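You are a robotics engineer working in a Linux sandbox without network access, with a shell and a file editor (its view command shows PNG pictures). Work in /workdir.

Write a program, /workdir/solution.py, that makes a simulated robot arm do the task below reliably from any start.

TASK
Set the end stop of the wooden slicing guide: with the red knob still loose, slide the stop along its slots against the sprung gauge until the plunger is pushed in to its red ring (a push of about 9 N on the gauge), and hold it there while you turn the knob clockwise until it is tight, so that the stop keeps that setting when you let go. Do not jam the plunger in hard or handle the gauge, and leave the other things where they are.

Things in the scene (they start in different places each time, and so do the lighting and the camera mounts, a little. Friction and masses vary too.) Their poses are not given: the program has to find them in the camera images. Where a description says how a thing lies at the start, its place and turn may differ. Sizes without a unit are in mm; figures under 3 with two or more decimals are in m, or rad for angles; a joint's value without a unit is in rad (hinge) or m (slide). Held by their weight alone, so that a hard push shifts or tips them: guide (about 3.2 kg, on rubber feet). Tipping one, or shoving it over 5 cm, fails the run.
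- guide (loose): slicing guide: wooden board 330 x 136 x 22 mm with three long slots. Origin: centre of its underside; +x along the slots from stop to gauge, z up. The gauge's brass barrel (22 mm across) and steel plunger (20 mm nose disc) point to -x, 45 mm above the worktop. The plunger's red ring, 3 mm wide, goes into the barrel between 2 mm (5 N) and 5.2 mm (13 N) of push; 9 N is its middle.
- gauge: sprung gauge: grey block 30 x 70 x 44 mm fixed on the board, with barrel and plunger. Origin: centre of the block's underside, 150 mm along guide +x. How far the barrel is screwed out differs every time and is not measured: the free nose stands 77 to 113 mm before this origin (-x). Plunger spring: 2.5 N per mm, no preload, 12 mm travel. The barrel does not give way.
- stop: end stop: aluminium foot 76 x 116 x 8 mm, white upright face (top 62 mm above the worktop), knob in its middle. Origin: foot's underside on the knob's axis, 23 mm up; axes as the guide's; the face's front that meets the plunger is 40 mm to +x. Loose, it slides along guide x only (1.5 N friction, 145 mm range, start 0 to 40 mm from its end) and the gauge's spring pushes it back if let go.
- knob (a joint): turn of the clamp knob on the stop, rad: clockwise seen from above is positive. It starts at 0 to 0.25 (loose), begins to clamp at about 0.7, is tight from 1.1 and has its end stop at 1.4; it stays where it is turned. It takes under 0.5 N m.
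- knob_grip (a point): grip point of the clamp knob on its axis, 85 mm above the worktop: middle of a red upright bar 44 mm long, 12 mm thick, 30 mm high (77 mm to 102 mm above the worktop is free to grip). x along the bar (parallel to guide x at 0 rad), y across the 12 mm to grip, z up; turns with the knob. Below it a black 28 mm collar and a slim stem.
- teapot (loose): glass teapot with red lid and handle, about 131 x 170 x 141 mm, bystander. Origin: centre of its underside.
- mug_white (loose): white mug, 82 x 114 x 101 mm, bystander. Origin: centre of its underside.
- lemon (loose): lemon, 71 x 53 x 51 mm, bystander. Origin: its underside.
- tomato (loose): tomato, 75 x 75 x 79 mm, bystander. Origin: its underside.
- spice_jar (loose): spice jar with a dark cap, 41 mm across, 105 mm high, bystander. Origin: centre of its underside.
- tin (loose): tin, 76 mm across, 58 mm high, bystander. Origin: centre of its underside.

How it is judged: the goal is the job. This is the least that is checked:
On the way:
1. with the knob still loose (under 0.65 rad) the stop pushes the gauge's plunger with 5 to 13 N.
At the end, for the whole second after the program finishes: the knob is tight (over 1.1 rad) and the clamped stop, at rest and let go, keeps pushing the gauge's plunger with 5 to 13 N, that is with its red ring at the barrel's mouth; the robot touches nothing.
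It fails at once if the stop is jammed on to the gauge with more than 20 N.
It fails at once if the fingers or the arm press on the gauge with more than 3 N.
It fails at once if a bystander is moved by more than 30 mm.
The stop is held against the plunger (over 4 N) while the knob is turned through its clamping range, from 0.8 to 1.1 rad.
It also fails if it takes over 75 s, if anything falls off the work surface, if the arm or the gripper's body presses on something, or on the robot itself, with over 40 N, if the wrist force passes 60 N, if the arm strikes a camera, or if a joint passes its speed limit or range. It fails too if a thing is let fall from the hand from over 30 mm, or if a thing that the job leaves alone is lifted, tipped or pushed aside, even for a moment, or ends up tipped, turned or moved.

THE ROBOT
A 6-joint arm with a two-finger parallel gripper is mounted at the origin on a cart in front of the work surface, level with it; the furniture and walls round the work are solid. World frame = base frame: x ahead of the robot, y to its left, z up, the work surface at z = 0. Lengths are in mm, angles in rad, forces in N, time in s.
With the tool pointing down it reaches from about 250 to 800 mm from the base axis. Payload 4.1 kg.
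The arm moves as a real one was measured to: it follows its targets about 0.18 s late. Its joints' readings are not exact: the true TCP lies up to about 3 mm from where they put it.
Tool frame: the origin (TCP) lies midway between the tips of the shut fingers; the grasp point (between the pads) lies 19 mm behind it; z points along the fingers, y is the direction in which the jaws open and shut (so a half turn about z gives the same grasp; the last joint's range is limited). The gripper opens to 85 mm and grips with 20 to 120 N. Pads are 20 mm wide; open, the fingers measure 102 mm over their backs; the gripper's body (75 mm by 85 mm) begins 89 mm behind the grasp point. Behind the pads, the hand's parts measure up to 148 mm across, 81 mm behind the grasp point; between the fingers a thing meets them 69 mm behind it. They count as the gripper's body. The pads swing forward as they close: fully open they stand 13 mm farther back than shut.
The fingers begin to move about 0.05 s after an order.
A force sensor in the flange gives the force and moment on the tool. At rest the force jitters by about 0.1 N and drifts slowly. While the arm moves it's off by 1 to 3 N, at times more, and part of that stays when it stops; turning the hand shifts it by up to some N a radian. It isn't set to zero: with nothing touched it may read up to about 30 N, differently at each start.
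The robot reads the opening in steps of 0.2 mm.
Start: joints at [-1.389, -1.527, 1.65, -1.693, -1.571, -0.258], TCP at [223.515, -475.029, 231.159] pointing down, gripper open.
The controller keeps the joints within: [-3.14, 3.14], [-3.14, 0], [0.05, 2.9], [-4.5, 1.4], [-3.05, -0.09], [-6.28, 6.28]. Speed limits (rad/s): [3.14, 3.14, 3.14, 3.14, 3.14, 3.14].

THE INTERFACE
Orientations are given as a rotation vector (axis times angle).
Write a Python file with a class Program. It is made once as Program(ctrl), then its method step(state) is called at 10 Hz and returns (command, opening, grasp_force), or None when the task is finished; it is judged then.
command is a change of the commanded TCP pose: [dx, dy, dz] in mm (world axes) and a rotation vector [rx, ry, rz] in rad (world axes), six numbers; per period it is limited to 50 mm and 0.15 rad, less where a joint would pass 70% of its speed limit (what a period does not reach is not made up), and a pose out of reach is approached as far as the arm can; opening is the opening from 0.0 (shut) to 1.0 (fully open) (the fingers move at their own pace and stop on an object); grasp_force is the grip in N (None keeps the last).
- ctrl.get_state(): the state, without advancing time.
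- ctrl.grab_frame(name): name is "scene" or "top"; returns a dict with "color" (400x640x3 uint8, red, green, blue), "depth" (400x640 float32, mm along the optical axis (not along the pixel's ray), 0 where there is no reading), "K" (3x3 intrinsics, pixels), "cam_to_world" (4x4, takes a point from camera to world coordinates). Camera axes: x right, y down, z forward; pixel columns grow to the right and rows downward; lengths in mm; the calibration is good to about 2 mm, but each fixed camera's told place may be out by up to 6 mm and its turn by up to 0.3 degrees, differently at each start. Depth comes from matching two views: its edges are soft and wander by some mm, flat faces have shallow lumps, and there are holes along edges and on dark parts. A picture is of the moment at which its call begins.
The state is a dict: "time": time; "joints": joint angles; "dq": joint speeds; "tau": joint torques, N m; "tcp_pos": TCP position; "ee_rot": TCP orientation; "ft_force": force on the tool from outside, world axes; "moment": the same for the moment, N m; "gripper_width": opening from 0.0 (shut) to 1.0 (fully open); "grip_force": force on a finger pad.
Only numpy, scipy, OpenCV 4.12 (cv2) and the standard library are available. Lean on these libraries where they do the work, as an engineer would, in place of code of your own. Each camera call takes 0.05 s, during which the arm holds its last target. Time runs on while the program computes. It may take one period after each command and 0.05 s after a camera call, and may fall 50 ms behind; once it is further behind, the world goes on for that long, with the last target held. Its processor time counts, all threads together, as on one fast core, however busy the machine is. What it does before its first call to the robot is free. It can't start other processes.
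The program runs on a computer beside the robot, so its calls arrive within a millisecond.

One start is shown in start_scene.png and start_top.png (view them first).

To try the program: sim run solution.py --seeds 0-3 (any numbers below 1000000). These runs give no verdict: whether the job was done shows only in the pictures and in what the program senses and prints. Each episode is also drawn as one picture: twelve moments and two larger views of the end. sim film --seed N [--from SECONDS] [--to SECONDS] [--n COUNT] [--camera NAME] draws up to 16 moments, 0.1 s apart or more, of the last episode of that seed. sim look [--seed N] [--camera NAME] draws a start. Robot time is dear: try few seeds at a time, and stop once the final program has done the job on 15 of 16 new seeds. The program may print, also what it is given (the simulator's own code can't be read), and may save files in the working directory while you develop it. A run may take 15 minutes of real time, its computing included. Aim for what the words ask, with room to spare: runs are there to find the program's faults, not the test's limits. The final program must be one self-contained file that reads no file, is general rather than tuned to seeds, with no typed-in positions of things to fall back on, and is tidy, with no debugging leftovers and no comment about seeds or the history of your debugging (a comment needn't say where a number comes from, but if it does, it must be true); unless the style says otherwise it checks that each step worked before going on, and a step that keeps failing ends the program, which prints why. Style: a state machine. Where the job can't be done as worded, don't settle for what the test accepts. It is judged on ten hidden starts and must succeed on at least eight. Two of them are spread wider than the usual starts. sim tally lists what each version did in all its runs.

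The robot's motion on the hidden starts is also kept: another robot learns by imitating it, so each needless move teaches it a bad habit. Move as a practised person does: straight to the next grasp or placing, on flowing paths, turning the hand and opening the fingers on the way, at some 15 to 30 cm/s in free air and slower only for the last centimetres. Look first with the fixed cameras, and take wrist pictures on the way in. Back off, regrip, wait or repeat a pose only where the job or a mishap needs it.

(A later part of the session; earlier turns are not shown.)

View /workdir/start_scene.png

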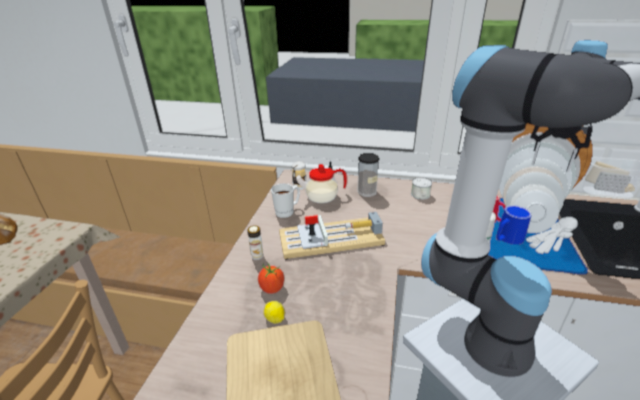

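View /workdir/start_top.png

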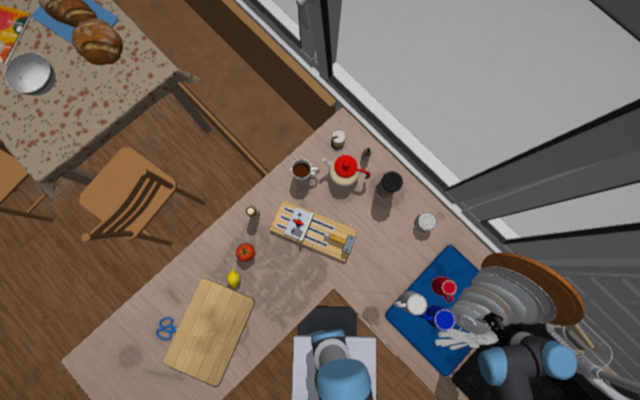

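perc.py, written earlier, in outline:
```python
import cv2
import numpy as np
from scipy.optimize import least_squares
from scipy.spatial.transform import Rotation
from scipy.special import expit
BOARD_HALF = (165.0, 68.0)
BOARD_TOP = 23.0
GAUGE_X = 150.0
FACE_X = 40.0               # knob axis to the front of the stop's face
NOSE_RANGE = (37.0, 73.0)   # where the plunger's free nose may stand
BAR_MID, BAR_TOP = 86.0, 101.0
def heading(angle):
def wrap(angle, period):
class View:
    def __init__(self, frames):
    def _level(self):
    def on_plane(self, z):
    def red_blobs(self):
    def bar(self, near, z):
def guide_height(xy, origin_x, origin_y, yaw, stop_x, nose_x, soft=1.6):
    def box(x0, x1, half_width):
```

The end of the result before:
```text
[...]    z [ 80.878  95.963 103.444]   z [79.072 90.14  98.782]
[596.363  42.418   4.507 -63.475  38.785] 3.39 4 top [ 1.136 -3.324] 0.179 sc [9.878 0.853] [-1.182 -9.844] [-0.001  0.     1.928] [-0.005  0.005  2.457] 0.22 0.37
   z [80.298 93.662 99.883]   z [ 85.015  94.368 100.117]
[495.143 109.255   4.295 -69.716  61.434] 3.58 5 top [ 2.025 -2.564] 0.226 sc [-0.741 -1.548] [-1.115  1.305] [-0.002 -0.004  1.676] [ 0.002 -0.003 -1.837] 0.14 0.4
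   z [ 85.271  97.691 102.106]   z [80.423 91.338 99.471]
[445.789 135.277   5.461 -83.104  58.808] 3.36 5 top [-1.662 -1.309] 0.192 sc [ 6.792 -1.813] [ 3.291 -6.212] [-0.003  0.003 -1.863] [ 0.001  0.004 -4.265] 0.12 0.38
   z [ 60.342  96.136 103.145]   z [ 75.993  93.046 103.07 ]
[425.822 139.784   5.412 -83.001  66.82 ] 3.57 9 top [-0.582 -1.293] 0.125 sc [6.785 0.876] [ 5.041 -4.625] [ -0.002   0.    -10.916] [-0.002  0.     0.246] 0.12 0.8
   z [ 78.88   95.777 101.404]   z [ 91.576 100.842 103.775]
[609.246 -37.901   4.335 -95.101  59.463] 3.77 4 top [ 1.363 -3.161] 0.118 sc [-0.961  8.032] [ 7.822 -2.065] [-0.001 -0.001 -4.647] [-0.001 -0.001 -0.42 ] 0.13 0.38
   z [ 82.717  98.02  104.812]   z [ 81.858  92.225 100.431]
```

```bash
cd /workdir; mkdir -p logs; cat perc.py > exp.py; cat >> exp.py <<'E'

import pickle,time
def smooth(u):
    u=np.clip(u,0,1); return u**3*(10-15*u+6*u*u)
class Program:
    def __init__(s,ctrl): s.c=ctrl; s.g=None; s.log=[]; s.ph='';s.w=85
    def step(s,st):
        s.st=st
        if s.g is None: s.g=s.run()
        try: p,y=next(s.g)
        except StopIteration:
            pickle.dump((s.info,s.log),open('/workdir/logs/e%d.pkl'%s.info['p'][0],'wb')); return None
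        cmd=np.r_[p-s.p,0,0,y-s.y]; s.p=p.copy(); s.y=y
        s.log.append(dict(st,ph=s.ph,cp=s.p,cy=s.y,cw=s.w))
        return cmd,s.w/85,40
    def run(s):
        top=View([s.c.grab_frame('top') for _ in range(3)]); sc=View([s.c.grab_frame('scene') for _ in range(2)])
        p,m=fit_guide(top); k=p[:2]+p[3]*heading(p[2]); a=top.bar(k,95); b=sc.bar(k,88)
        s.info=dict(p=p,k=k,a=a,b=b); print(s.info)
        knob=(k+a[0]+b[0])/3
        ex=np.r_[heading(p[2]),0]; ey=np.r_[heading(p[2]+np.pi/2),0]
        s.p=s.st['tcp_pos'].copy(); R=Rotation.from_rotvec(s.st['ee_rot']).as_matrix(); s.y=np.arctan2(R[1,0],R[0,0])
        p0=s.p.copy(); y0=s.y; y1=y0+wrap(a[1]-y0,np.pi); th0=wrap(p[2]-a[1],np.pi)
        s.ph='app'
        for i in range(1,46):
            u=smooth(i/38); v=smooth((i-25)/20)
            s.w=85-45*u
            yield np.r_[p0[:2]+(knob-p0[:2])*u,p0[2]+(81-p0[2])*v],y0+(y1-y0)*u
        s.ph='set'
        for i in range(8): yield s.p,s.y
        f0=s.st['ft_force']; s.ph='grip'; n=np.r_[heading(s.y+np.pi/2),0]
        while s.w>6:
            f=(s.st['ft_force']-f0)@n
            if abs(f)<4: s.w-=1
            yield s.p+n*np.clip(0.04*f,-.5,.5)*(abs(f)>.7),s.y
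        s.w=0
        s.ph='hold'
        for i in range(10): yield s.p,s.y
        s.ph='lat'
        for d in [.1]*5+[0]*5+[-.1]*10+[0]*5+[.1]*5+[0]*5: yield s.p+ey*d,s.y
        s.ph='slide'
        D=p[4]-FACE_X-p[3]-10; 
        for i in range(1,16):
            f=(s.st['ft_force']-f0)@ey
            yield s.p+ex*D*(smooth(i/15)-smooth((i-1)/15))+ey*0.02*f,s.y
        s.ph='stop'
        for i in range(6): yield s.p,s.y
        s.ph='creep'; fb=None
        for i in range(80):
            f=(s.st['ft_force']-f0)
            if i==6: fb=f@ex
            if fb is not None and fb-f@ex>8: break
            yield s.p+ex*.4+ey*0.02*(f@ey),s.y
        s.ph='stop'
        for i in range(10): yield s.p,s.y
        s.ph='turn'
        for i in range(int((1.3-th0)/.04)):
            f=(s.st['ft_force']-f0)
            if np.linalg.norm(f)>25: break
            yield s.p+ey*0.02*(f@ey),s.y-.04
        s.ph='stop'
        for i in range(10): yield s.p,s.y
        s.ph='open'; s.w=40
        for i in range(10): yield s.p,s.y
        s.ph='up'
        for i in range(10): yield s.p+[0,0,8],s.y
E
cat > show.py <<'E'
import sys,pickle,numpy as np
from perc import *
info,log=pickle.load(open(sys.argv[1],'rb'))
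p=info['p']; R=Rotation.from_rotvec([0,0,p[2]]).as_matrix().T; o=np.r_[info['k'],0]
i0=[i for i,l in enumerate(log) if l['ph'].lower()=='grip'][0]
f0=log[i0]['ft_force'];m0=log[i0]['moment']
F=lambda v,s='%7.2f':''.join(s%x for x in v)
for l in log[max(0,i0-int(sys.argv[2]) if len(sys.argv)>2 else i0-12):]:
    M=Rotation.from_rotvec(l['ee_rot']).as_matrix()
    print('%5.1f %-6s'%(l['time'],l['ph'][:6]),F((R@(l['cp']-o))[:2]),'|',F(R@(l['tcp_pos']-o)),'|%6.3f|'%wrap(p[2]-np.arctan2(M[1,0],M[0,0]),np.pi),F(R@(l['ft_force']-f0),'%6.1f'),'|',F(R@(l['moment']-m0),'%6.2f'),'|%5.1f %5.1f %4.0f'%(l['cw'],l['gripper_width']*85,l['grip_force']))
E
sim run exp.py --seeds 0; ls logs pics; python3 show.py logs/e*.pkl 30
```

```text
seed 0: ran (30.05 s, 0.4 s of it while the program computed)
  peaks (forces smoothed over 0.04 s; joint_speed as a share of its limit): {'wrist_N': 12.4, 'joint_speed': 0.37}
  printed:
    {'p': array([595.9981625 ,  42.08695975,   4.50466769, -63.42280949,
            38.31438945]), 'k': array([609.07789336, 104.1463942 ]), 'a': (array([605.78656085, 103.87748366]), np.float64(1.1868409273076734)), 'b': (array([607.88916543,  94.69968837]), np.float64(-0.7407275872335316))}
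seed 0 drawn, picture: /workdir/pics/film_7_0.png
1 run
logs:
e595.pkl

pics:
film_7_0.png
  3.0 app     173.45 -68.77 |  254.62 -99.61 231.34 |-0.145|   -1.3  -0.6   0.5 |  -0.07 -0.02 -0.00 | 51.9  54.0    0
  3.0 app     146.84 -58.12 |  224.49 -87.63 231.39 |-0.106|    0.4  -0.9   0.9 |  -0.03 -0.01  0.00 | 50.0  51.9    0
  3.1 app     122.12 -48.24 |  195.42 -76.12 231.42 |-0.069|   -1.2  -0.5  -0.8 |  -0.05 -0.00  0.00 | 48.3  50.1    0
  3.2 app      99.53 -39.20 |  167.72 -65.17 231.44 |-0.033|   -0.4  -0.5   0.3 |  -0.03  0.01  0.00 | 46.7  48.3    0
  3.4 app      79.24 -31.09 |  141.68 -54.90 231.31 |-0.000|    1.0  -0.8   0.2 |  -0.03  0.01 -0.00 | 45.3  46.8    0
  3.5 app      61.41 -23.96 |  117.56 -45.40 230.60 | 0.031|   -0.6  -1.0   1.1 |  -0.01  0.03  0.01 | 44.1  45.4    0
  3.5 app      46.11 -17.84 |   95.59 -36.76 228.74 | 0.059|    0.2   0.3  -1.1 |  -0.02  0.04 -0.00 | 43.0  44.1    0
  3.6 app      33.37 -12.75 |   75.94 -29.05 225.26 | 0.084|   -0.5  -1.0  -0.6 |  -0.01  0.05 -0.00 | 42.1  43.1    0
  3.8 app      23.16  -8.67 |   58.73 -22.31 219.81 | 0.105|   -0.6  -0.3  -0.4 |  -0.01  0.05  0.01 | 41.4  42.1    0
  3.9 app      15.38  -5.55 |   44.06 -16.55 212.34 | 0.124|   -0.3   0.6   0.5 |   0.00  0.03 -0.01 | 40.8  41.5    0
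  4.0 app       9.84  -3.34 |   31.93 -11.79 202.90 | 0.140|   -0.9  -0.2  -0.3 |   0.01  0.04 -0.01 | 40.4  40.8    0
  4.0 app       6.28  -1.91 |   22.28  -7.99 191.75 | 0.152|   -0.4   0.1   0.2 |   0.01  0.06 -0.00 | 40.2  40.5    0
  4.2 app       4.34  -1.14 |   14.99  -5.13 179.24 | 0.161|    0.0   0.2  -0.2 |   0.01  0.06  0.00 | 40.1  40.2    0
  4.2 app       3.59  -0.84 |    9.84  -3.08 165.86 | 0.168|    0.4   0.5   0.7 |   0.02  0.04  0.01 | 40.0  40.0    0
  4.3 app       3.48  -0.79 |    6.55  -1.79 152.10 | 0.172|    0.5   0.2  -1.0 |   0.01  0.02 -0.00 | 40.0  40.0    0
  4.5 app       3.48  -0.79 |    4.72  -1.08 138.51 | 0.174|   -0.8   0.4  -0.9 |   0.01  0.02 -0.01 | 40.0  40.0    0
  4.5 app       3.48  -0.79 |    3.91  -0.80 125.61 | 0.176|   -1.3   0.5  -0.8 |   0.01  0.02 -0.01 | 40.0  40.0    0
  4.7 app       3.48  -0.79 |    3.61  -0.72 113.92 | 0.176|   -0.2   0.5  -0.6 |  -0.00  0.01 -0.01 | 40.0  40.0    0
  4.8 app       3.48  -0.79 |    3.52  -0.73 103.78 | 0.176|    0.8  -0.1   0.2 |   0.01  0.01 -0.00 | 40.0  40.0    0
  4.8 app       3.48  -0.79 |    3.49  -0.78  95.52 | 0.176|    0.5   0.3  -0.7 |   0.01  0.00  0.00 | 40.0  40.0    0
  5.0 app       3.48  -0.79 |    3.49  -0.81  89.33 | 0.176|   -0.5   0.1  -0.5 |   0.00  0.01 -0.00 | 40.0  40.0    0
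  5.0 app       3.48  -0.79 |    3.48  -0.80  85.17 | 0.176|    0.1  -0.0  -0.2 |   0.01  0.01 -0.00 | 40.0  40.0    0
  5.2 set       3.48  -0.79 |    3.48  -0.84  82.73 | 0.176|    0.3  -0.7  -0.6 |   0.00 -0.00 -0.01 | 40.0  40.0    0
  5.2 set       3.48  -0.79 |    3.49  -0.81  81.63 | 0.176|    0.7  -0.2   0.1 |   0.00 -0.00 -0.01 | 40.0  40.0    0
  5.3 set       3.48  -0.79 |    3.47  -0.81  81.20 | 0.176|   -0.3  -0.0   0.4 |  -0.00  0.01 -0.00 | 40.0  40.0    0
  5.5 set       3.48  -0.79 |    3.47  -0.80  81.07 | 0.176|   -0.1  -0.2   0.2 |   0.01  0.01 -0.00 | 40.0  40.0    0
  5.5 set       3.48  -0.79 |    3.48  -0.79  81.03 | 0.176|    0.1   0.0   0.3 |   0.01  0.00  0.01 | 40.0  40.0    0
  5.7 set       3.48  -0.79 |    3.47  -0.79  81.02 | 0.176|   -0.1  -0.3   0.2 |   0.00 -0.00  0.01 | 40.0  40.0    0
  5.8 set       3.48  -0.79 |    3.47  -0.79  81.00 | 0.176|    0.0  -0.0  -0.1 |   0.00  0.01  0.00 | 40.0  40.0    0
  5.8 set       3.48  -0.79 |    3.47  -0.79  81.01 | 0.176|    0.0  -0.1   0.0 |   0.00  0.00 -0.01 | 40.0  40.0    0
  6.0 grip      3.48  -0.79 |    3.48  -0.78  81.01 | 0.176|    0.0   0.0   0.0 |   0.00  0.00  0.00 | 39.0  40.0    0
  6.0 grip      3.48  -0.79 |    3.48  -0.79  81.00 | 0.176|    0.1  -0.1   0.2 |  -0.00 -0.00 -0.00 | 38.0  39.0    0
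  6.2 grip      3.48  -0.79 |    3.47  -0.79  81.00 | 0.176|    0.0   0.1  -0.1 |   0.01  0.00 -0.00 | 37.0  38.0    0
  6.2 grip      3.48  -0.79 |    3.48  -0.79  81.00 | 0.176|   -0.1  -0.2   0.1 |   0.00  0.01 -0.00 | 36.0  37.1    0
  6.3 grip      3.48  -0.79 |    3.48  -0.79  81.00 | 0.176|   -0.1  -0.1   0.2 |   0.00  0.01 -0.00 | 35.0  36.1    0
  6.5 grip      3.48  -0.79 |    3.47  -0.79  81.01 | 0.176|   -0.0  -0.2  -0.0 |   0.01  0.00  0.00 | 34.0  35.1    0
  6.5 grip      3.48  -0.79 |    3.48  -0.79  81.00 | 0.176|    0.0  -0.0   0.0 |   0.00 -0.00 -0.00 | 33.0  34.0    0
  6.7 grip      3.48  -0.79 |    3.48  -0.79  81.00 | 0.176|    0.0  -0.2  -0.2 |   0.01  0.00  0.00 | 32.0  33.0    0
  6.8 grip      3.48  -0.79 |    3.47  -0.79  81.01 | 0.176|   -0.2   0.1   0.3 |   0.00 -0.00  0.00 | 31.0  32.0    0
  6.8 grip      3.48  -0.79 |    3.48  -0.79  81.00 | 0.176|   -0.0   0.1   0.2 |   0.01  0.00 -0.01 | 30.0  31.0    0
  7.0 grip      3.48  -0.79 |    3.48  -0.79  81.00 | 0.176|   -0.1  -0.2   0.2 |   0.01  0.00 -0.00 | 29.0  30.0    0
  7.0 grip      3.48  -0.79 |    3.47  -0.79  81.00 | 0.176|    0.1   0.0   0.1 |  -0.00  0.01 -0.00 | 28.0  29.1    0
  7.2 grip      3.48  -0.79 |    3.47  -0.79  81.00 | 0.176|    0.1  -0.2  -0.2 |  -0.01  0.01  0.01 | 27.0  28.1    0
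  7.2 grip      3.48  -0.79 |    3.48  -0.79  81.01 | 0.176|    0.0  -0.2  -0.1 |   0.00  0.01  0.00 | 26.0  27.1    0
  7.3 grip      3.48  -0.79 |    3.48  -0.79  81.00 | 0.176|   -0.4  -0.0   0.2 |   0.01  0.01  0.00 | 25.0  26.0    0
  7.5 grip      3.48  -0.79 |    3.48  -0.80  80.99 | 0.176|    0.0   0.1   0.1 |  -0.00 -0.00  0.00 | 24.0  25.0    0
  7.5 grip      3.48  -0.79 |    3.47  -0.79  81.00 | 0.176|   -0.1  -0.2   0.2 |   0.01  0.00  0.00 | 23.0  24.0    0
  7.7 grip      3.47  -0.83 |    3.47  -0.82  81.00 | 0.176|   -0.0  -1.1   0.7 |  -0.28  0.03  0.01 | 22.0  23.0    0
  7.8 grip      3.44  -0.99 |    3.39  -1.03  80.99 | 0.176|   -0.3  -4.1   2.7 |  -1.17  0.05  0.04 | 22.0  22.0    2
  7.8 grip      3.42  -1.13 |    3.38  -1.09  81.01 | 0.176|   -0.1  -3.4   2.2 |  -1.02  0.03  0.03 | 21.0  22.0    2
  8.0 grip      3.38  -1.36 |    3.31  -1.32  81.02 | 0.176|   -0.3  -5.9   4.4 |  -1.82  0.04  0.06 | 21.0  21.1    3
  8.1 grip      3.34  -1.55 |    3.30  -1.43  81.03 | 0.176|   -0.4  -4.8   3.3 |  -1.49  0.02  0.06 | 21.0  21.1    2
  8.2 grip      3.32  -1.70 |    3.29  -1.53  81.05 | 0.176|   -0.3  -3.9   2.9 |  -1.18  0.02  0.05 | 20.0  21.1    2
  8.2 grip      3.27  -1.93 |    3.22  -1.81  81.05 | 0.176|    0.2  -6.0   5.0 |  -1.84  0.03  0.06 | 20.0  20.1    3
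  8.3 grip      3.24  -2.12 |    3.20  -1.94  81.07 | 0.176|    0.2  -4.9   4.1 |  -1.45  0.00  0.05 | 20.0  20.1    2
  8.4 grip      3.21  -2.26 |    3.20  -2.05  81.08 | 0.176|   -0.1  -3.7   3.4 |  -1.12 -0.01  0.04 | 19.0  20.1    2
  8.6 grip      3.17  -2.49 |    3.13  -2.33  81.09 | 0.176|    0.0  -5.9   4.8 |  -1.75  0.02  0.06 | 19.0  19.1    3
  8.7 grip      3.14  -2.66 |    3.12  -2.47  81.10 | 0.176|    0.3  -4.4   3.7 |  -1.37 -0.00  0.05 | 19.0  19.1    2
  8.8 grip      3.12  -2.79 |    3.10  -2.57  81.11 | 0.176|    0.0  -3.4   3.0 |  -1.05 -0.01  0.03 | 18.0  19.1    2
  8.8 grip      3.08  -3.01 |    3.04  -2.85  81.10 | 0.176|   -0.1  -5.6   4.8 |  -1.70  0.01  0.05 | 18.0  18.1    3
  8.9 grip      3.05  -3.19 |    3.02  -2.98  81.13 | 0.176|    0.0  -4.7   4.0 |  -1.34 -0.01  0.05 | 18.0  18.1    2
  9.1 grip      3.03  -3.33 |    3.02  -3.08  81.13 | 0.176|    0.3  -3.5   3.3 |  -1.02 -0.03  0.04 | 17.0  18.1    2
  9.2 grip      2.99  -3.53 |    2.94  -3.36  81.12 | 0.176|    0.1  -5.4   5.1 |  -1.64  0.01  0.06 | 17.0  17.1    3
  9.2 grip      2.96  -3.70 |    2.93  -3.49  81.14 | 0.176|    0.1  -4.3   4.2 |  -1.28 -0.01  0.04 | 17.0  17.0    2
  9.3 grip      2.94  -3.82 |    2.93  -3.58  81.14 | 0.176|    0.1  -3.0   3.4 |  -0.98 -0.02  0.04 | 16.0  17.0    2
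  9.4 grip      2.90  -4.02 |    2.85  -3.87  81.11 | 0.176|    0.0  -5.3   4.9 |  -1.60  0.02  0.06 | 16.0  16.2    3
  9.6 grip      2.87  -4.18 |    2.84  -3.98  81.13 | 0.176|    0.1  -4.1   3.9 |  -1.26 -0.01  0.05 | 16.0  16.0    2
  9.7 grip      2.85  -4.30 |    2.83  -4.08  81.14 | 0.176|    0.5  -3.2   3.4 |  -0.98 -0.01  0.03 | 15.0  16.0    2
  9.8 grip      2.82  -4.51 |    2.77  -4.35  81.12 | 0.176|    0.5  -5.4   4.9 |  -1.60  0.01  0.06 | 15.0  15.0    3
  9.8 grip      2.79  -4.66 |    2.76  -4.47  81.13 | 0.176|    0.2  -3.9   4.2 |  -1.28 -0.01  0.05 | 14.0  15.0    2
  9.9 grip      2.75  -4.90 |    2.68  -4.75  81.13 | 0.176|    0.2  -6.3   5.9 |  -1.92  0.01  0.06 | 14.0  14.0    3
 10.1 grip      2.71  -5.09 |    2.67  -4.88  81.15 | 0.176|    0.4  -5.1   4.6 |  -1.55 -0.01  0.05 | 14.0  14.0    3
 10.2 grip      2.69  -5.24 |    2.66  -4.99  81.14 | 0.176|    0.2  -3.8   3.9 |  -1.20 -0.02  0.04 | 13.0  14.0    2
 10.2 grip      2.64  -5.47 |    2.59  -5.29  81.13 | 0.176|    0.3  -6.0   5.7 |  -1.78  0.01  0.06 | 13.0  13.1    3
 10.3 grip      2.61  -5.63 |    2.58  -5.42  81.14 | 0.176|    0.5  -4.3   4.3 |  -1.40 -0.01  0.05 | 13.0  13.1    2
 10.4 grip      2.59  -5.76 |    2.58  -5.53  81.14 | 0.176|    0.2  -3.4   3.6 |  -1.07 -0.03  0.04 | 12.0  13.1    2
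 10.6 grip      2.56  -5.95 |    2.51  -5.80  81.13 | 0.176|    0.1  -4.9   5.2 |  -1.58  0.01  0.07 | 12.0  12.1    3
 10.7 grip      2.53  -6.09 |    2.49  -5.90  81.15 | 0.176|    0.2  -3.7   4.2 |  -1.19 -0.02  0.07 | 11.0  12.1    4
 10.8 grip      2.51  -6.23 |    2.48  -5.97  81.21 | 0.176|    0.4  -3.5   4.4 |  -1.05 -0.05  0.15 | 10.0  11.3   13
 10.8 grip      2.49  -6.33 |    2.47  -6.04  81.27 | 0.176|    0.5  -2.7   4.5 |  -0.87 -0.09  0.15 |  9.0  10.4   23
 10.9 grip      2.48  -6.41 |    2.47  -6.10  81.32 | 0.176|    0.5  -2.0   4.7 |  -0.69 -0.12  0.15 |  8.0   9.8   35
 11.1 grip      2.47  -6.45 |    2.46  -6.14  81.36 | 0.176|    0.4  -1.3   4.5 |  -0.48 -0.11  0.14 |  7.0   9.3   40
 11.2 grip      2.46  -6.48 |    2.46  -6.18  81.36 | 0.176|    0.5  -0.8   3.9 |  -0.30 -0.13  0.15 |  6.0   9.3   40
 11.2 hold      2.46  -6.48 |    2.47  -6.22  81.36 | 0.176|    0.6  -0.4   3.8 |  -0.18 -0.12  0.15 |  0.0   9.3   40
 11.3 hold      2.46  -6.48 |    2.46  -6.23  81.36 | 0.176|    0.5  -0.2   3.6 |  -0.11 -0.12  0.14 |  0.0   9.3   40
 11.4 hold      2.46  -6.48 |    2.46  -6.23  81.37 | 0.176|    0.5  -0.3   3.6 |  -0.07 -0.12  0.15 |  0.0   9.3   40
 11.6 hold      2.46  -6.48 |    2.47  -6.24  81.36 | 0.176|    0.2   0.1   3.7 |  -0.06 -0.12  0.15 |  0.0   9.3   40
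 11.7 hold      2.46  -6.48 |    2.47  -6.23  81.36 | 0.176|    0.3  -0.1   3.6 |  -0.05 -0.11  0.15 |  0.0   9.3   40
 11.8 hold      2.46  -6.48 |    2.46  -6.24  81.36 | 0.176|    0.7   0.1   3.6 |  -0.07 -0.12  0.14 |  0.0   9.3   40
 11.8 hold      2.46  -6.48 |    2.46  -6.24  81.36 | 0.176|    0.6  -0.1   3.7 |  -0.06 -0.12  0.14 |  0.0   9.3   40
 11.9 hold      2.46  -6.48 |    2.46  -6.24  81.36 | 0.176|    0.6   0.0   3.3 |  -0.06 -0.12  0.15 |  0.0   9.3   40
 12.1 hold      2.46  -6.48 |    2.46  -6.24  81.37 | 0.176|    0.5  -0.2   3.5 |  -0.05 -0.11  0.15 |  0.0   9.3   40
 12.2 hold      2.46  -6.48 |    2.47  -6.24  81.37 | 0.176|    0.5   0.0   3.6 |  -0.05 -0.11  0.14 |  0.0   9.3   40
 12.2 lat       2.46  -6.38 |    2.46  -6.24  81.37 | 0.176|    0.4   0.1   3.6 |  -0.05 -0.12  0.15 |  0.0   9.3   40
 12.3 lat       2.46  -6.28 |    2.47  -6.24  81.36 | 0.176|    0.5   0.1   3.5 |  -0.06 -0.12  0.15 |  0.0   9.3   40
 12.4 lat       2.46  -6.18 |    2.47  -6.21  81.35 | 0.176|    0.6  -0.6   3.9 |  -0.20 -0.14  0.14 |  0.0   9.3   40
 12.6 lat       2.46  -6.08 |    2.47  -6.17  81.35 | 0.176|    0.7  -1.0   4.3 |  -0.37 -0.17  0.14 |  0.0   9.3   40
 12.7 lat       2.46  -5.98 |    2.48  -6.11  81.36 | 0.176|    0.7  -1.5   4.7 |  -0.56 -0.21  0.13 |  0.0   9.3   40
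 12.8 lat       2.46  -5.98 |    2.49  -6.07  81.34 | 0.176|    1.0  -2.4   5.2 |  -0.75 -0.26  0.14 |  0.0   9.3   40
 12.8 lat       2.46  -5.98 |    2.49  -6.02  81.35 | 0.176|    1.1  -2.9   5.4 |  -0.93 -0.31  0.14 |  0.0   9.3   40
 12.9 lat       2.46  -5.98 |    2.50  -6.00  81.35 | 0.176|    1.2  -3.2   5.5 |  -1.00 -0.33  0.14 |  0.0   9.3   40
 13.1 lat       2.46  -5.98 |    2.50  -6.00  81.34 | 0.176|    1.2  -3.1   5.6 |  -1.02 -0.35  0.14 |  0.0   9.3   40
 13.2 lat       2.46  -5.98 |    2.50  -6.00  81.34 | 0.176|    1.2  -3.0   5.6 |  -1.04 -0.35  0.14 |  0.0   9.3   40
 13.2 lat       2.46  -6.08 |    2.50  -6.00  81.34 | 0.176|    1.2  -3.1   5.8 |  -1.05 -0.35  0.14 |  0.0   9.3   40
 13.3 lat       2.46  -6.18 |    2.50  -6.00  81.34 | 0.176|    1.2  -3.1   5.7 |  -1.02 -0.35  0.14 |  0.0   9.3   40
 13.4 lat       2.46  -6.28 |    2.49  -6.03  81.34 | 0.176|    1.1  -2.9   5.5 |  -0.91 -0.32  0.14 |  0.0   9.3   40
 13.6 lat       2.46  -6.38 |    2.49  -6.07  81.34 | 0.176|    1.0  -2.2   5.0 |  -0.74 -0.29  0.14 |  0.0   9.3   40
 13.7 lat       2.46  -6.48 |    2.48  -6.11  81.36 | 0.176|    0.7  -1.7   4.5 |  -0.55 -0.25  0.14 |  0.0   9.3   40
 13.8 lat       2.46  -6.58 |    2.47  -6.16  81.36 | 0.176|    0.8  -1.1   4.2 |  -0.35 -0.20  0.14 |  0.0   9.3   40
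 13.8 lat       2.46  -6.68 |    2.46  -6.21  81.36 | 0.176|    0.5  -0.2   3.7 |  -0.15 -0.16  0.14 |  0.0   9.3   40
 13.9 lat       2.46  -6.78 |    2.47  -6.26  81.37 | 0.176|    0.3   0.1   3.4 |   0.05 -0.12  0.15 |  0.0   9.3   40
 14.1 lat       2.46  -6.88 |    2.47  -6.31  81.37 | 0.176|    0.1   0.7   2.9 |   0.25 -0.09  0.14 |  0.0   9.3   40
 14.2 lat       2.46  -6.98 |    2.47  -6.36  81.37 | 0.176|   -0.1   1.5   2.6 |   0.45 -0.05  0.15 |  0.0   9.3   40
 14.2 lat       2.46  -6.98 |    2.48  -6.40  81.38 | 0.176|    0.0   2.2   2.3 |   0.66 -0.03  0.15 |  0.0   9.3   40
 14.3 lat       2.46  -6.98 |    2.47  -6.44  81.38 | 0.176|    0.0   2.9   1.9 |   0.84 -0.01  0.14 |  0.0   9.3   40
 14.4 lat       2.46  -6.98 |    2.48  -6.46  81.39 | 0.176|    0.0   3.1   1.6 |   0.93  0.02  0.14 |  0.0   9.3   40
 14.6 lat       2.46  -6.98 |    2.48  -6.47  81.38 | 0.176|   -0.1   3.2   1.6 |   0.97  0.01  0.14 |  0.0   9.3   40
 14.7 lat       2.46  -6.98 |    2.49  -6.47  81.38 | 0.176|   -0.1   3.3   1.5 |   0.98  0.02  0.15 |  0.0   9.3   40
 14.8 lat       2.46  -6.88 |    2.49  -6.47  81.39 | 0.176|    0.0   3.2   1.6 |   0.97  0.01  0.15 |  0.0   9.3   40
 14.8 lat       2.46  -6.78 |    2.48  -6.47  81.38 | 0.176|    0.1   3.3   1.6 |   0.95  0.01  0.14 |  0.0   9.3   40
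 14.9 lat       2.46  -6.68 |    2.49  -6.44  81.38 | 0.176|    0.0   2.8   1.6 |   0.83 -0.01  0.14 |  0.0   9.3   40
 15.1 lat       2.46  -6.58 |    2.49  -6.39  81.38 | 0.176|    0.2   2.4   2.3 |   0.65 -0.04  0.13 |  0.0   9.3   40
< truncated lines 135-145 >
...11  0.55  0.13 |  0.0   9.3   40
 16.2 slide    18.89  -6.44 |    6.68  -6.23  81.37 | 0.176|   -1.9   0.7   3.2 |   0.11  0.56  0.13 |  0.0   9.3   40
 16.4 slide    25.11  -6.44 |   10.34  -6.22  81.37 | 0.176|   -1.9   0.2   3.2 |   0.07  0.57  0.12 |  0.0   9.3   40
 16.4 slide    31.56  -6.44 |   15.08  -6.20  81.37 | 0.176|   -1.9  -0.0   3.0 |   0.06  0.58  0.13 |  0.0   9.3   40
 16.6 slide    37.78  -6.44 |   20.69  -6.19  81.37 | 0.176|   -2.7  -0.1   3.1 |   0.03  0.59  0.13 |  0.0   9.3   40
 16.6 slide    43.34  -6.44 |   26.79  -6.18  81.37 | 0.176|   -2.3   0.0   3.3 |   0.01  0.58  0.14 |  0.0   9.3   40
 16.8 slide    47.90  -6.44 |   32.97  -6.17  81.38 | 0.176|   -2.3  -0.2   3.3 |   0.01  0.55  0.15 |  0.0   9.3   40
 16.9 slide    51.20  -6.44 |   38.82  -6.16  81.37 | 0.176|   -2.0   0.4   3.8 |   0.03  0.53  0.15 |  0.0   9.3   40
 16.9 slide    53.21  -6.43 |   43.95  -6.16  81.37 | 0.176|   -1.2   0.5   2.9 |   0.05  0.48  0.14 |  0.0   9.3   40
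 17.1 slide    54.06  -6.41 |   48.04  -6.16  81.37 | 0.176|   -1.7   0.7   3.8 |   0.06  0.48  0.15 |  0.0   9.3   40
 17.1 slide    54.20  -6.41 |   50.94  -6.16  81.37 | 0.176|   -1.8  -0.1   3.6 |   0.07  0.47  0.14 |  0.0   9.3   40
 17.2 stop     54.20  -6.41 |   52.68  -6.15  81.38 | 0.176|   -1.7  -0.2   3.3 |   0.06  0.47  0.14 |  0.0   9.3   40
 17.4 stop     54.20  -6.41 |   53.50  -6.15  81.37 | 0.176|   -1.7   0.4   2.9 |   0.06  0.47  0.14 |  0.0   9.3   40
 17.4 stop     54.20  -6.41 |   53.81  -6.15  81.37 | 0.176|   -1.6   0.3   3.2 |   0.07  0.47  0.13 |  0.0   9.3   40
 17.6 stop     54.20  -6.41 |   53.92  -6.15  81.38 | 0.176|   -1.6   0.5   2.9 |   0.07  0.47  0.13 |  0.0   9.3   40
 17.6 stop     54.20  -6.41 |   53.96  -6.15  81.38 | 0.176|   -1.3   0.3   2.8 |   0.06  0.47  0.13 |  0.0   9.3   40
 17.8 stop     54.20  -6.41 |   53.97  -6.15  81.37 | 0.176|   -1.5   0.3   2.8 |   0.06  0.48  0.13 |  0.0   9.3   40
 17.9 creep    54.60  -6.41 |   53.97  -6.16  81.37 | 0.176|   -1.6   0.2   2.6 |   0.06  0.47  0.13 |  0.0   9.3   40
 17.9 creep    55.00  -6.40 |   54.00  -6.15  81.38 | 0.176|   -1.7   0.2   3.0 |   0.08  0.48  0.13 |  0.0   9.3   40
 18.1 creep    55.40  -6.40 |   54.19  -6.16  81.37 | 0.176|   -1.6   0.4   3.2 |   0.07  0.49  0.13 |  0.0   9.3   40
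 18.1 creep    55.80  -6.39 |   54.51  -6.15  81.37 | 0.176|   -1.6   0.5   3.2 |   0.06  0.49  0.13 |  0.0   9.3   40
 18.2 creep    56.20  -6.39 |   54.89  -6.15  81.37 | 0.176|   -1.4   0.0   3.2 |   0.05  0.48  0.13 |  0.0   9.3   40
 18.4 creep    56.60  -6.38 |   55.29  -6.15  81.37 | 0.176|   -1.5   0.4   3.1 |   0.03  0.48  0.13 |  0.0   9.3   40
 18.4 creep    57.00  -6.38 |   55.68  -6.15  81.36 | 0.176|   -1.4   0.1   3.4 |   0.03  0.48  0.14 |  0.0   9.3   40
 18.6 creep    57.40  -6.37 |   56.07  -6.14  81.36 | 0.176|   -1.8   0.3   3.6 |   0.02  0.49  0.14 |  0.0   9.3   40
 18.6 creep    57.80  -6.37 |   56.48  -6.14  81.37 | 0.176|   -1.9   0.1   3.1 |   0.00  0.49  0.13 |  0.0   9.3   40
 18.8 creep    58.20  -6.37 |   56.88  -6.13  81.37 | 0.176|   -1.7   0.1   3.4 |  -0.02  0.48  0.13 |  0.0   9.3   40
 18.9 creep    58.60  -6.37 |   57.28  -6.13  81.37 | 0.176|   -1.8   0.1   3.4 |  -0.01  0.50  0.13 |  0.0   9.3   40
 18.9 creep    59.00  -6.36 |   57.68  -6.13  81.37 | 0.176|   -1.8   0.4   3.2 |  -0.00  0.49  0.14 |  0.0   9.3   40
 19.1 creep    59.40  -6.35 |   58.08  -6.13  81.38 | 0.176|   -1.6   0.6   3.4 |   0.00  0.49  0.14 |  0.0   9.3   40
 19.1 creep    59.80  -6.34 |   58.47  -6.12  81.37 | 0.176|   -1.7   0.5   3.5 |  -0.02  0.49  0.14 |  0.0   9.3   40
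 19.2 creep    60.20  -6.34 |   58.88  -6.12  81.37 | 0.176|   -2.0  -0.0   3.6 |  -0.04  0.50  0.14 |  0.0   9.3   40
 19.4 creep    60.60  -6.34 |   59.28  -6.12  81.37 | 0.176|   -1.8  -0.1   3.2 |  -0.06  0.49  0.14 |  0.0   9.3   40
 19.4 creep    61.00  -6.34 |   59.67  -6.11  81.37 | 0.176|   -2.0  -0.3   3.6 |  -0.07  0.49  0.14 |  0.0   9.3   40
 19.6 creep    61.40  -6.34 |   60.08  -6.12  81.37 | 0.176|   -2.0   0.0   3.2 |  -0.07  0.51  0.13 |  0.0   9.3   40
 19.6 creep    61.80  -6.34 |   60.47  -6.12  81.37 | 0.176|   -2.3   0.1   3.7 |  -0.04  0.51  0.15 |  0.0   9.3   40
 19.8 creep    62.20  -6.34 |   60.87  -6.11  81.37 | 0.176|   -2.0  -0.1   3.7 |  -0.06  0.51  0.14 |  0.0   9.3   40
 19.9 creep    62.60  -6.35 |   61.28  -6.12  81.37 | 0.176|   -1.9  -0.1   3.5 |  -0.06  0.49  0.14 |  0.0   9.3   40
 19.9 creep    63.00  -6.35 |   61.68  -6.11  81.38 | 0.176|   -1.8  -0.1   3.8 |  -0.07  0.50  0.13 |  0.0   9.3   40
 20.1 creep    63.40  -6.35 |   62.08  -6.12  81.37 | 0.176|   -2.0  -0.1   3.5 |  -0.05  0.50  0.14 |  0.0   9.3   40
 20.1 creep    63.80  -6.34 |   62.48  -6.11  81.36 | 0.176|   -2.0   0.3   3.9 |  -0.05  0.51  0.14 |  0.0   9.3   40
 20.2 creep    64.20  -6.35 |   62.87  -6.12  81.37 | 0.176|   -2.2  -0.0   3.6 |  -0.04  0.50  0.14 |  0.0   9.3   40
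 20.4 creep    64.60  -6.35 |   63.28  -6.12  81.36 | 0.176|   -2.0  -0.0   3.6 |  -0.05  0.50  0.13 |  0.0   9.3   40
 20.4 creep    65.00  -6.34 |   63.68  -6.11  81.37 | 0.176|   -2.0   0.1   3.6 |  -0.03  0.50  0.14 |  0.0   9.3   40
 20.6 creep    65.40  -6.34 |   64.08  -6.11  81.37 | 0.176|   -1.9   0.2   3.4 |  -0.04  0.49  0.13 |  0.0   9.3   40
 20.6 creep    65.80  -6.33 |   64.48  -6.11  81.38 | 0.176|   -2.1   0.4   3.5 |  -0.04  0.50  0.13 |  0.0   9.3   40
 20.8 creep    66.20  -6.33 |   64.88  -6.11  81.37 | 0.176|   -2.0   0.2   3.6 |  -0.05  0.51  0.13 |  0.0   9.3   40
 20.9 creep    66.60  -6.32 |   65.28  -6.11  81.36 | 0.176|   -1.8   0.1   4.0 |  -0.06  0.50  0.14 |  0.0   9.3   40
 20.9 creep    67.00  -6.32 |   65.63  -6.11  81.36 | 0.176|   -2.7  -0.1   3.7 |  -0.06  0.67  0.13 |  0.0   9.3   40
 21.1 creep    67.40  -6.33 |   65.95  -6.11  81.36 | 0.176|   -3.2  -0.0   3.6 |  -0.03  0.88  0.13 |  0.0   9.3   40
 21.1 creep    67.80  -6.32 |   66.26  -6.10  81.38 | 0.176|   -4.2   0.3   3.4 |  -0.01  1.08  0.12 |  0.0   9.3   40
 21.2 creep    68.20  -6.31 |   66.58  -6.11  81.37 | 0.176|   -4.7   0.3   3.5 |   0.02  1.28  0.12 |  0.0   9.3   40
 21.4 creep    68.60  -6.31 |   66.89  -6.11  81.38 | 0.176|   -5.3   0.1   3.5 |   0.03  1.48  0.12 |  0.0   9.3   40
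 21.4 creep    69.00  -6.30 |   67.20  -6.12  81.37 | 0.176|   -6.2   0.4   3.4 |   0.06  1.69  0.12 |  0.0   9.3   40
 21.6 creep    69.40  -6.31 |   67.52  -6.12  81.37 | 0.176|   -7.1  -0.2   3.2 |   0.08  1.89  0.13 |  0.0   9.3   40
 21.6 creep    69.80  -6.30 |   67.83  -6.11  81.38 | 0.176|   -7.9   0.4   3.1 |   0.09  2.09  0.11 |  0.0   9.3   40
 21.8 creep    70.20  -6.29 |   68.15  -6.12  81.38 | 0.175|   -8.8   0.4   2.8 |   0.11  2.29  0.12 |  0.0   9.3   40
 21.9 creep    70.60  -6.27 |   68.46  -6.12  81.38 | 0.175|   -9.1   0.9   3.2 |   0.13  2.50  0.12 |  0.0   9.3   40
 21.9 stop     70.60  -6.27 |   68.77  -6.12  81.37 | 0.175|   -9.6   0.5   3.0 |   0.14  2.69  0.11 |  0.0   9.3   40
 22.1 stop     70.60  -6.27 |   69.06  -6.12  81.37 | 0.175|  -10.2   0.4   3.2 |   0.15  2.87  0.11 |  0.0   9.3   40
 22.1 stop     70.60  -6.27 |   69.21  -6.11  81.38 | 0.175|  -10.6   0.3   2.9 |   0.15  2.97  0.10 |  0.0   9.3   40
 22.2 stop     70.60  -6.27 |   69.26  -6.11  81.38 | 0.175|  -10.5   0.5   2.8 |   0.15  3.00  0.12 |  0.0   9.3   40
 22.4 stop     70.60  -6.27 |   69.28  -6.11  81.38 | 0.175|  -11.0   0.5   2.9 |   0.14  3.02  0.11 |  0.0   9.3   40
 22.4 stop     70.60  -6.27 |   69.28  -6.12  81.37 | 0.175|  -10.7   0.6   3.0 |   0.15  3.02  0.11 |  0.0   9.3   40
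 22.6 stop     70.60  -6.27 |   69.28  -6.12  81.37 | 0.175|  -10.6   0.5   2.7 |   0.15  3.02  0.10 |  0.0   9.3   40
 22.6 stop     70.60  -6.27 |   69.29  -6.12  81.37 | 0.175|  -10.6   0.6   3.0 |   0.15  3.01  0.11 |  0.0   9.3   40
 22.8 stop     70.60  -6.27 |   69.28  -6.11  81.37 | 0.175|  -10.8   0.7   2.8 |   0.15  3.01  0.11 |  0.0   9.3   40
 22.9 stop     70.60  -6.27 |   69.29  -6.11  81.37 | 0.175|  -10.9   0.7   2.9 |   0.15  3.01  0.11 |  0.0   9.3   40
 22.9 turn     70.60  -6.26 |   69.28  -6.11  81.38 | 0.175|  -10.8   0.6   2.9 |   0.15  3.01  0.11 |  0.0   9.3   40
 23.1 turn     70.60  -6.26 |   69.28  -6.11  81.37 | 0.178|  -10.4   0.2   3.3 |   0.15  3.01  0.16 |  0.0   9.3   40
 23.1 turn     70.60  -6.25 |   69.29  -6.11  81.38 | 0.198|  -10.7   0.5   2.8 |   0.13  3.00  0.16 |  0.0   9.3   40
 23.2 turn     70.60  -6.24 |   69.28  -6.12  81.37 | 0.230|  -10.3   0.3   3.3 |   0.09  3.01  0.16 |  0.0   9.3   40
 23.4 turn     70.60  -6.23 |   69.28  -6.12  81.37 | 0.268|  -10.5   0.6   3.2 |   0.05  3.01  0.16 |  0.0   9.3   40
 23.4 turn     70.60  -6.23 |   69.28  -6.13  81.36 | 0.307|  -10.0  -0.0   3.5 |   0.01  3.03  0.16 |  0.0   9.3   40
 23.6 turn     70.60  -6.21 |   69.27  -6.14  81.37 | 0.346|  -10.0   0.8   3.5 |  -0.02  3.02  0.16 |  0.0   9.3   40
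 23.6 turn     70.60  -6.21 |   69.26  -6.14  81.37 | 0.386|   -9.0  -0.1   3.3 |  -0.07  3.01  0.15 |  0.0   9.3   40
 23.8 turn     70.60  -6.22 |   69.26  -6.14  81.37 | 0.426|   -9.7  -0.3   3.6 |  -0.11  3.03  0.15 |  0.0   9.3   40
 23.9 turn     70.60  -6.21 |   69.26  -6.15  81.36 | 0.466|   -9.8   0.5   3.7 |  -0.13  3.04  0.16 |  0.0   9.3   40
 23.9 turn     70.60  -6.19 |   69.25  -6.16  81.37 | 0.506|   -9.3   0.9   3.4 |  -0.16  3.05  0.16 |  0.0   9.3   40
 24.1 turn     70.60  -6.19 |   69.25  -6.17  81.36 | 0.546|   -9.4  -0.1   3.2 |  -0.18  3.06  0.15 |  0.0   9.3   40
 24.1 turn     70.60  -6.20 |   69.25  -6.17  81.36 | 0.586|   -9.1  -0.0   4.3 |  -0.22  3.06  0.16 |  0.0   9.3   40
 24.2 turn     70.60  -6.18 |   69.25  -6.17  81.36 | 0.626|   -9.0   0.6   4.3 |  -0.25  3.06  0.15 |  0.0   9.3   40
 24.4 turn     70.60  -6.18 |   69.24  -6.18  81.36 | 0.666|   -8.3   0.1   4.6 |  -0.27  3.05  0.15 |  0.0   9.3   40
 24.4 turn     70.60  -6.20 |   69.23  -6.18  81.37 | 0.706|   -7.7  -0.9   4.4 |  -0.35  3.05  0.14 |  0.0   9.3   40
 24.6 turn     70.60  -6.21 |   69.23  -6.19  81.37 | 0.746|   -8.4  -0.3   4.6 |  -0.38  3.10  0.15 |  0.0   9.3   40
 24.6 turn     70.60  -6.23 |   69.22  -6.20  81.38 | 0.786|   -8.1  -1.2   4.9 |  -0.39  3.08  0.14 |  0.0   9.3   40
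 24.8 turn     70.60  -6.25 |   69.21  -6.21  81.39 | 0.826|   -7.5  -1.3   4.3 |  -0.41  3.10  0.15 |  0.0   9.3   40
 24.9 turn     70.60  -6.26 |   69.20  -6.23  81.39 | 0.866|   -7.6  -0.2   4.3 |  -0.38  3.10  0.15 |  0.0   9.3   40
 24.9 turn     70.60  -6.26 |   69.20  -6.23  81.40 | 0.906|   -7.6  -0.3   4.5 |  -0.36  3.12  0.16 |  0.0   9.3   40
 25.1 turn     70.60  -6.27 |   69.19  -6.25  81.40 | 0.946|   -7.3  -0.2   4.5 |  -0.36  3.13  0.17 |  0.0   9.3   40
 25.1 turn     70.60  -6.28 |   69.18  -6.25  81.41 | 0.986|   -6.9  -0.6   4.7 |  -0.36  3.16  0.17 |  0.0   9.3   40
 25.2 turn     70.60  -6.28 |   69.18  -6.26  81.41 | 1.026|   -6.2   0.2   5.2 |  -0.38  3.15  0.16 |  0.0   9.3   40
 25.4 turn     70.60  -6.31 |   69.16  -6.27  81.42 | 1.066|   -6.8  -1.4   5.1 |  -0.37  3.18  0.17 |  0.0   9.3   40
 25.4 turn     70.60  -6.32 |   69.16  -6.28  81.42 | 1.106|   -6.9  -0.8   5.0 |  -0.38  3.19  0.17 |  0.0   9.3   40
 25.6 turn     70.60  -6.33 |   69.15  -6.29  81.43 | 1.146|   -6.3  -0.6   5.1 |  -0.38  3.19  0.17 |  0.0   9.3   40
 25.6 turn     70.60  -6.35 |   69.14  -6.30  81.43 | 1.186|   -6.6  -0.7   5.1 |  -0.34  3.22  0.17 |  0.0   9.3   40
 25.8 stop     70.60  -6.35 |   69.12  -6.31  81.44 | 1.226|   -6.6  -1.3   6.2 |  -0.35  3.23  0.17 |  0.0   9.3   40
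 25.9 stop     70.60  -6.35 |   69.12  -6.32  81.44 | 1.263|   -6.1  -0.8   5.4 |  -0.33  3.24  0.16 |  0.0   9.3   40
 25.9 stop     70.60  -6.35 |   69.12  -6.33  81.44 | 1.283|   -6.5  -0.7   5.7 |  -0.31  3.25  0.18 |  0.0   9.3   40
 26.1 stop     70.60  -6.35 |   69.11  -6.33  81.44 | 1.291|   -6.3  -0.9   5.8 |  -0.31  3.25  0.17 |  0.0   9.3   40
 26.1 stop     70.60  -6.35 |   69.11  -6.33  81.45 | 1.293|   -6.1  -0.7   5.5 |  -0.31  3.25  0.18 |  0.0   9.3   40
 26.2 stop     70.60  -6.35 |   69.10  -6.33  81.45 | 1.294|   -6.4  -0.6   5.6 |  -0.31  3.25  0.17 |  0.0   9.3   40
 26.4 stop     70.60  -6.35 |   69.11  -6.33  81.45 | 1.295|   -6.3  -0.7   5.6 |  -0.31  3.25  0.17 |  0.0   9.3   40
 26.4 stop     70.60  -6.35 |   69.11  -6.33  81.45 | 1.295|   -6.3  -0.9   5.4 |  -0.31  3.25  0.18 |  0.0   9.3   40
 26.6 stop     70.60  -6.35 |   69.10  -6.33  81.45 | 1.295|   -6.0  -0.8   5.3 |  -0.32  3.25  0.17 |  0.0   9.3   40
 26.6 stop     70.60  -6.35 |   69.10  -6.32  81.45 | 1.295|   -6.1  -0.7   5.5 |  -0.31  3.26  0.15 |  0.0   9.3   40
 26.8 open     70.60  -6.35 |   69.10  -6.33  81.45 | 1.295|   -6.3  -0.8   5.5 |  -0.32  3.26  0.15 | 40.0   9.3   40
 26.9 open     70.60  -6.35 |   69.50  -6.36  81.28 | 1.295|    5.5  -0.3  -0.2 |   0.20 -0.13 -0.07 | 40.0  15.3    0
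 26.9 open     70.60  -6.35 |   70.51  -6.37  81.03 | 1.296|    4.9   0.8  -0.3 |   0.24 -0.02 -0.07 | 40.0  30.2    0
 27.1 open     70.60  -6.35 |   70.59  -6.35  81.00 | 1.296|    4.7   0.7  -0.2 |   0.24 -0.02 -0.07 | 40.0  40.0    0
 27.1 open     70.60  -6.35 |   70.60  -6.34  81.00 | 1.296|    4.6   1.0  -0.2 |   0.23 -0.02 -0.07 | 40.0  40.0    0
 27.2 open     70.60  -6.35 |   70.60  -6.34  81.00 | 1.296|    4.7   1.1  -0.5 |   0.24 -0.02 -0.07 | 40.0  40.0    0
 27.4 open     70.60  -6.35 |   70.60  -6.34  81.00 | 1.296|    4.8   1.1  -0.4 |   0.24 -0.02 -0.07 | 40.0  40.0    0
 27.4 open     70.60  -6.35 |   70.60  -6.34  81.00 | 1.296|    4.7   0.8  -0.3 |   0.24 -0.02 -0.08 | 40.0  40.0    0
 27.6 open     70.60  -6.35 |   70.60  -6.35  81.00 | 1.296|    4.6   0.8  -0.3 |   0.25 -0.02 -0.08 | 40.0  40.0    0
 27.6 open     70.60  -6.35 |   70.61  -6.35  81.00 | 1.296|    4.6   1.0  -0.3 |   0.24 -0.02 -0.07 | 40.0  40.0    0
 27.8 up       70.60  -6.35 |   70.60  -6.34  81.00 | 1.296|    4.7   0.9  -0.3 |   0.24 -0.03 -0.07 | 40.0  40.0    0
 27.9 up       70.60  -6.35 |   70.61  -6.45  81.44 | 1.296|    4.7   0.5  -0.8 |   0.24 -0.02 -0.07 | 40.0  40.0    0
 27.9 up       70.60  -6.35 |   70.61  -6.45  85.36 | 1.296|    5.4   1.0  -0.5 |   0.24 -0.03 -0.07 | 40.0  40.0    0
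 28.1 up       70.60  -6.35 |   70.61  -6.35  91.91 | 1.296|    4.6   1.1   0.0 |   0.25 -0.02 -0.07 | 40.0  40.0    0
 28.1 up       70.60  -6.35 |   70.60  -6.30  99.43 | 1.296|    4.4   1.7  -1.8 |   0.25 -0.02 -0.07 | 40.0  40.0    0
 28.2 up       70.60  -6.35 |   70.60  -6.27 107.27 | 1.296|    5.1   0.7  -1.1 |   0.25 -0.02 -0.07 | 40.0  40.0    0
 28.4 up       70.60  -6.35 |   70.60  -6.27 115.22 | 1.296|    4.4   1.0  -0.8 |   0.26 -0.02 -0.07 | 40.0  40.0    0
 28.4 up       70.60  -6.35 |   70.60  -6.25 123.21 | 1.296|    5.0   0.3  -0.8 |   0.24 -0.01 -0.06 | 40.0  40.0    0
 28.6 up       70.60  -6.35 |   70.60  -6.26 131.20 | 1.296|    5.2   0.8  -1.0 |   0.25 -0.04 -0.07 | 40.0  40.0    0
 28.6 up       70.60  -6.35 |   70.60  -6.25 139.19 | 1.296|    4.5   1.8  -0.2 |   0.26 -0.01 -0.06 | 40.0  40.0    0
```

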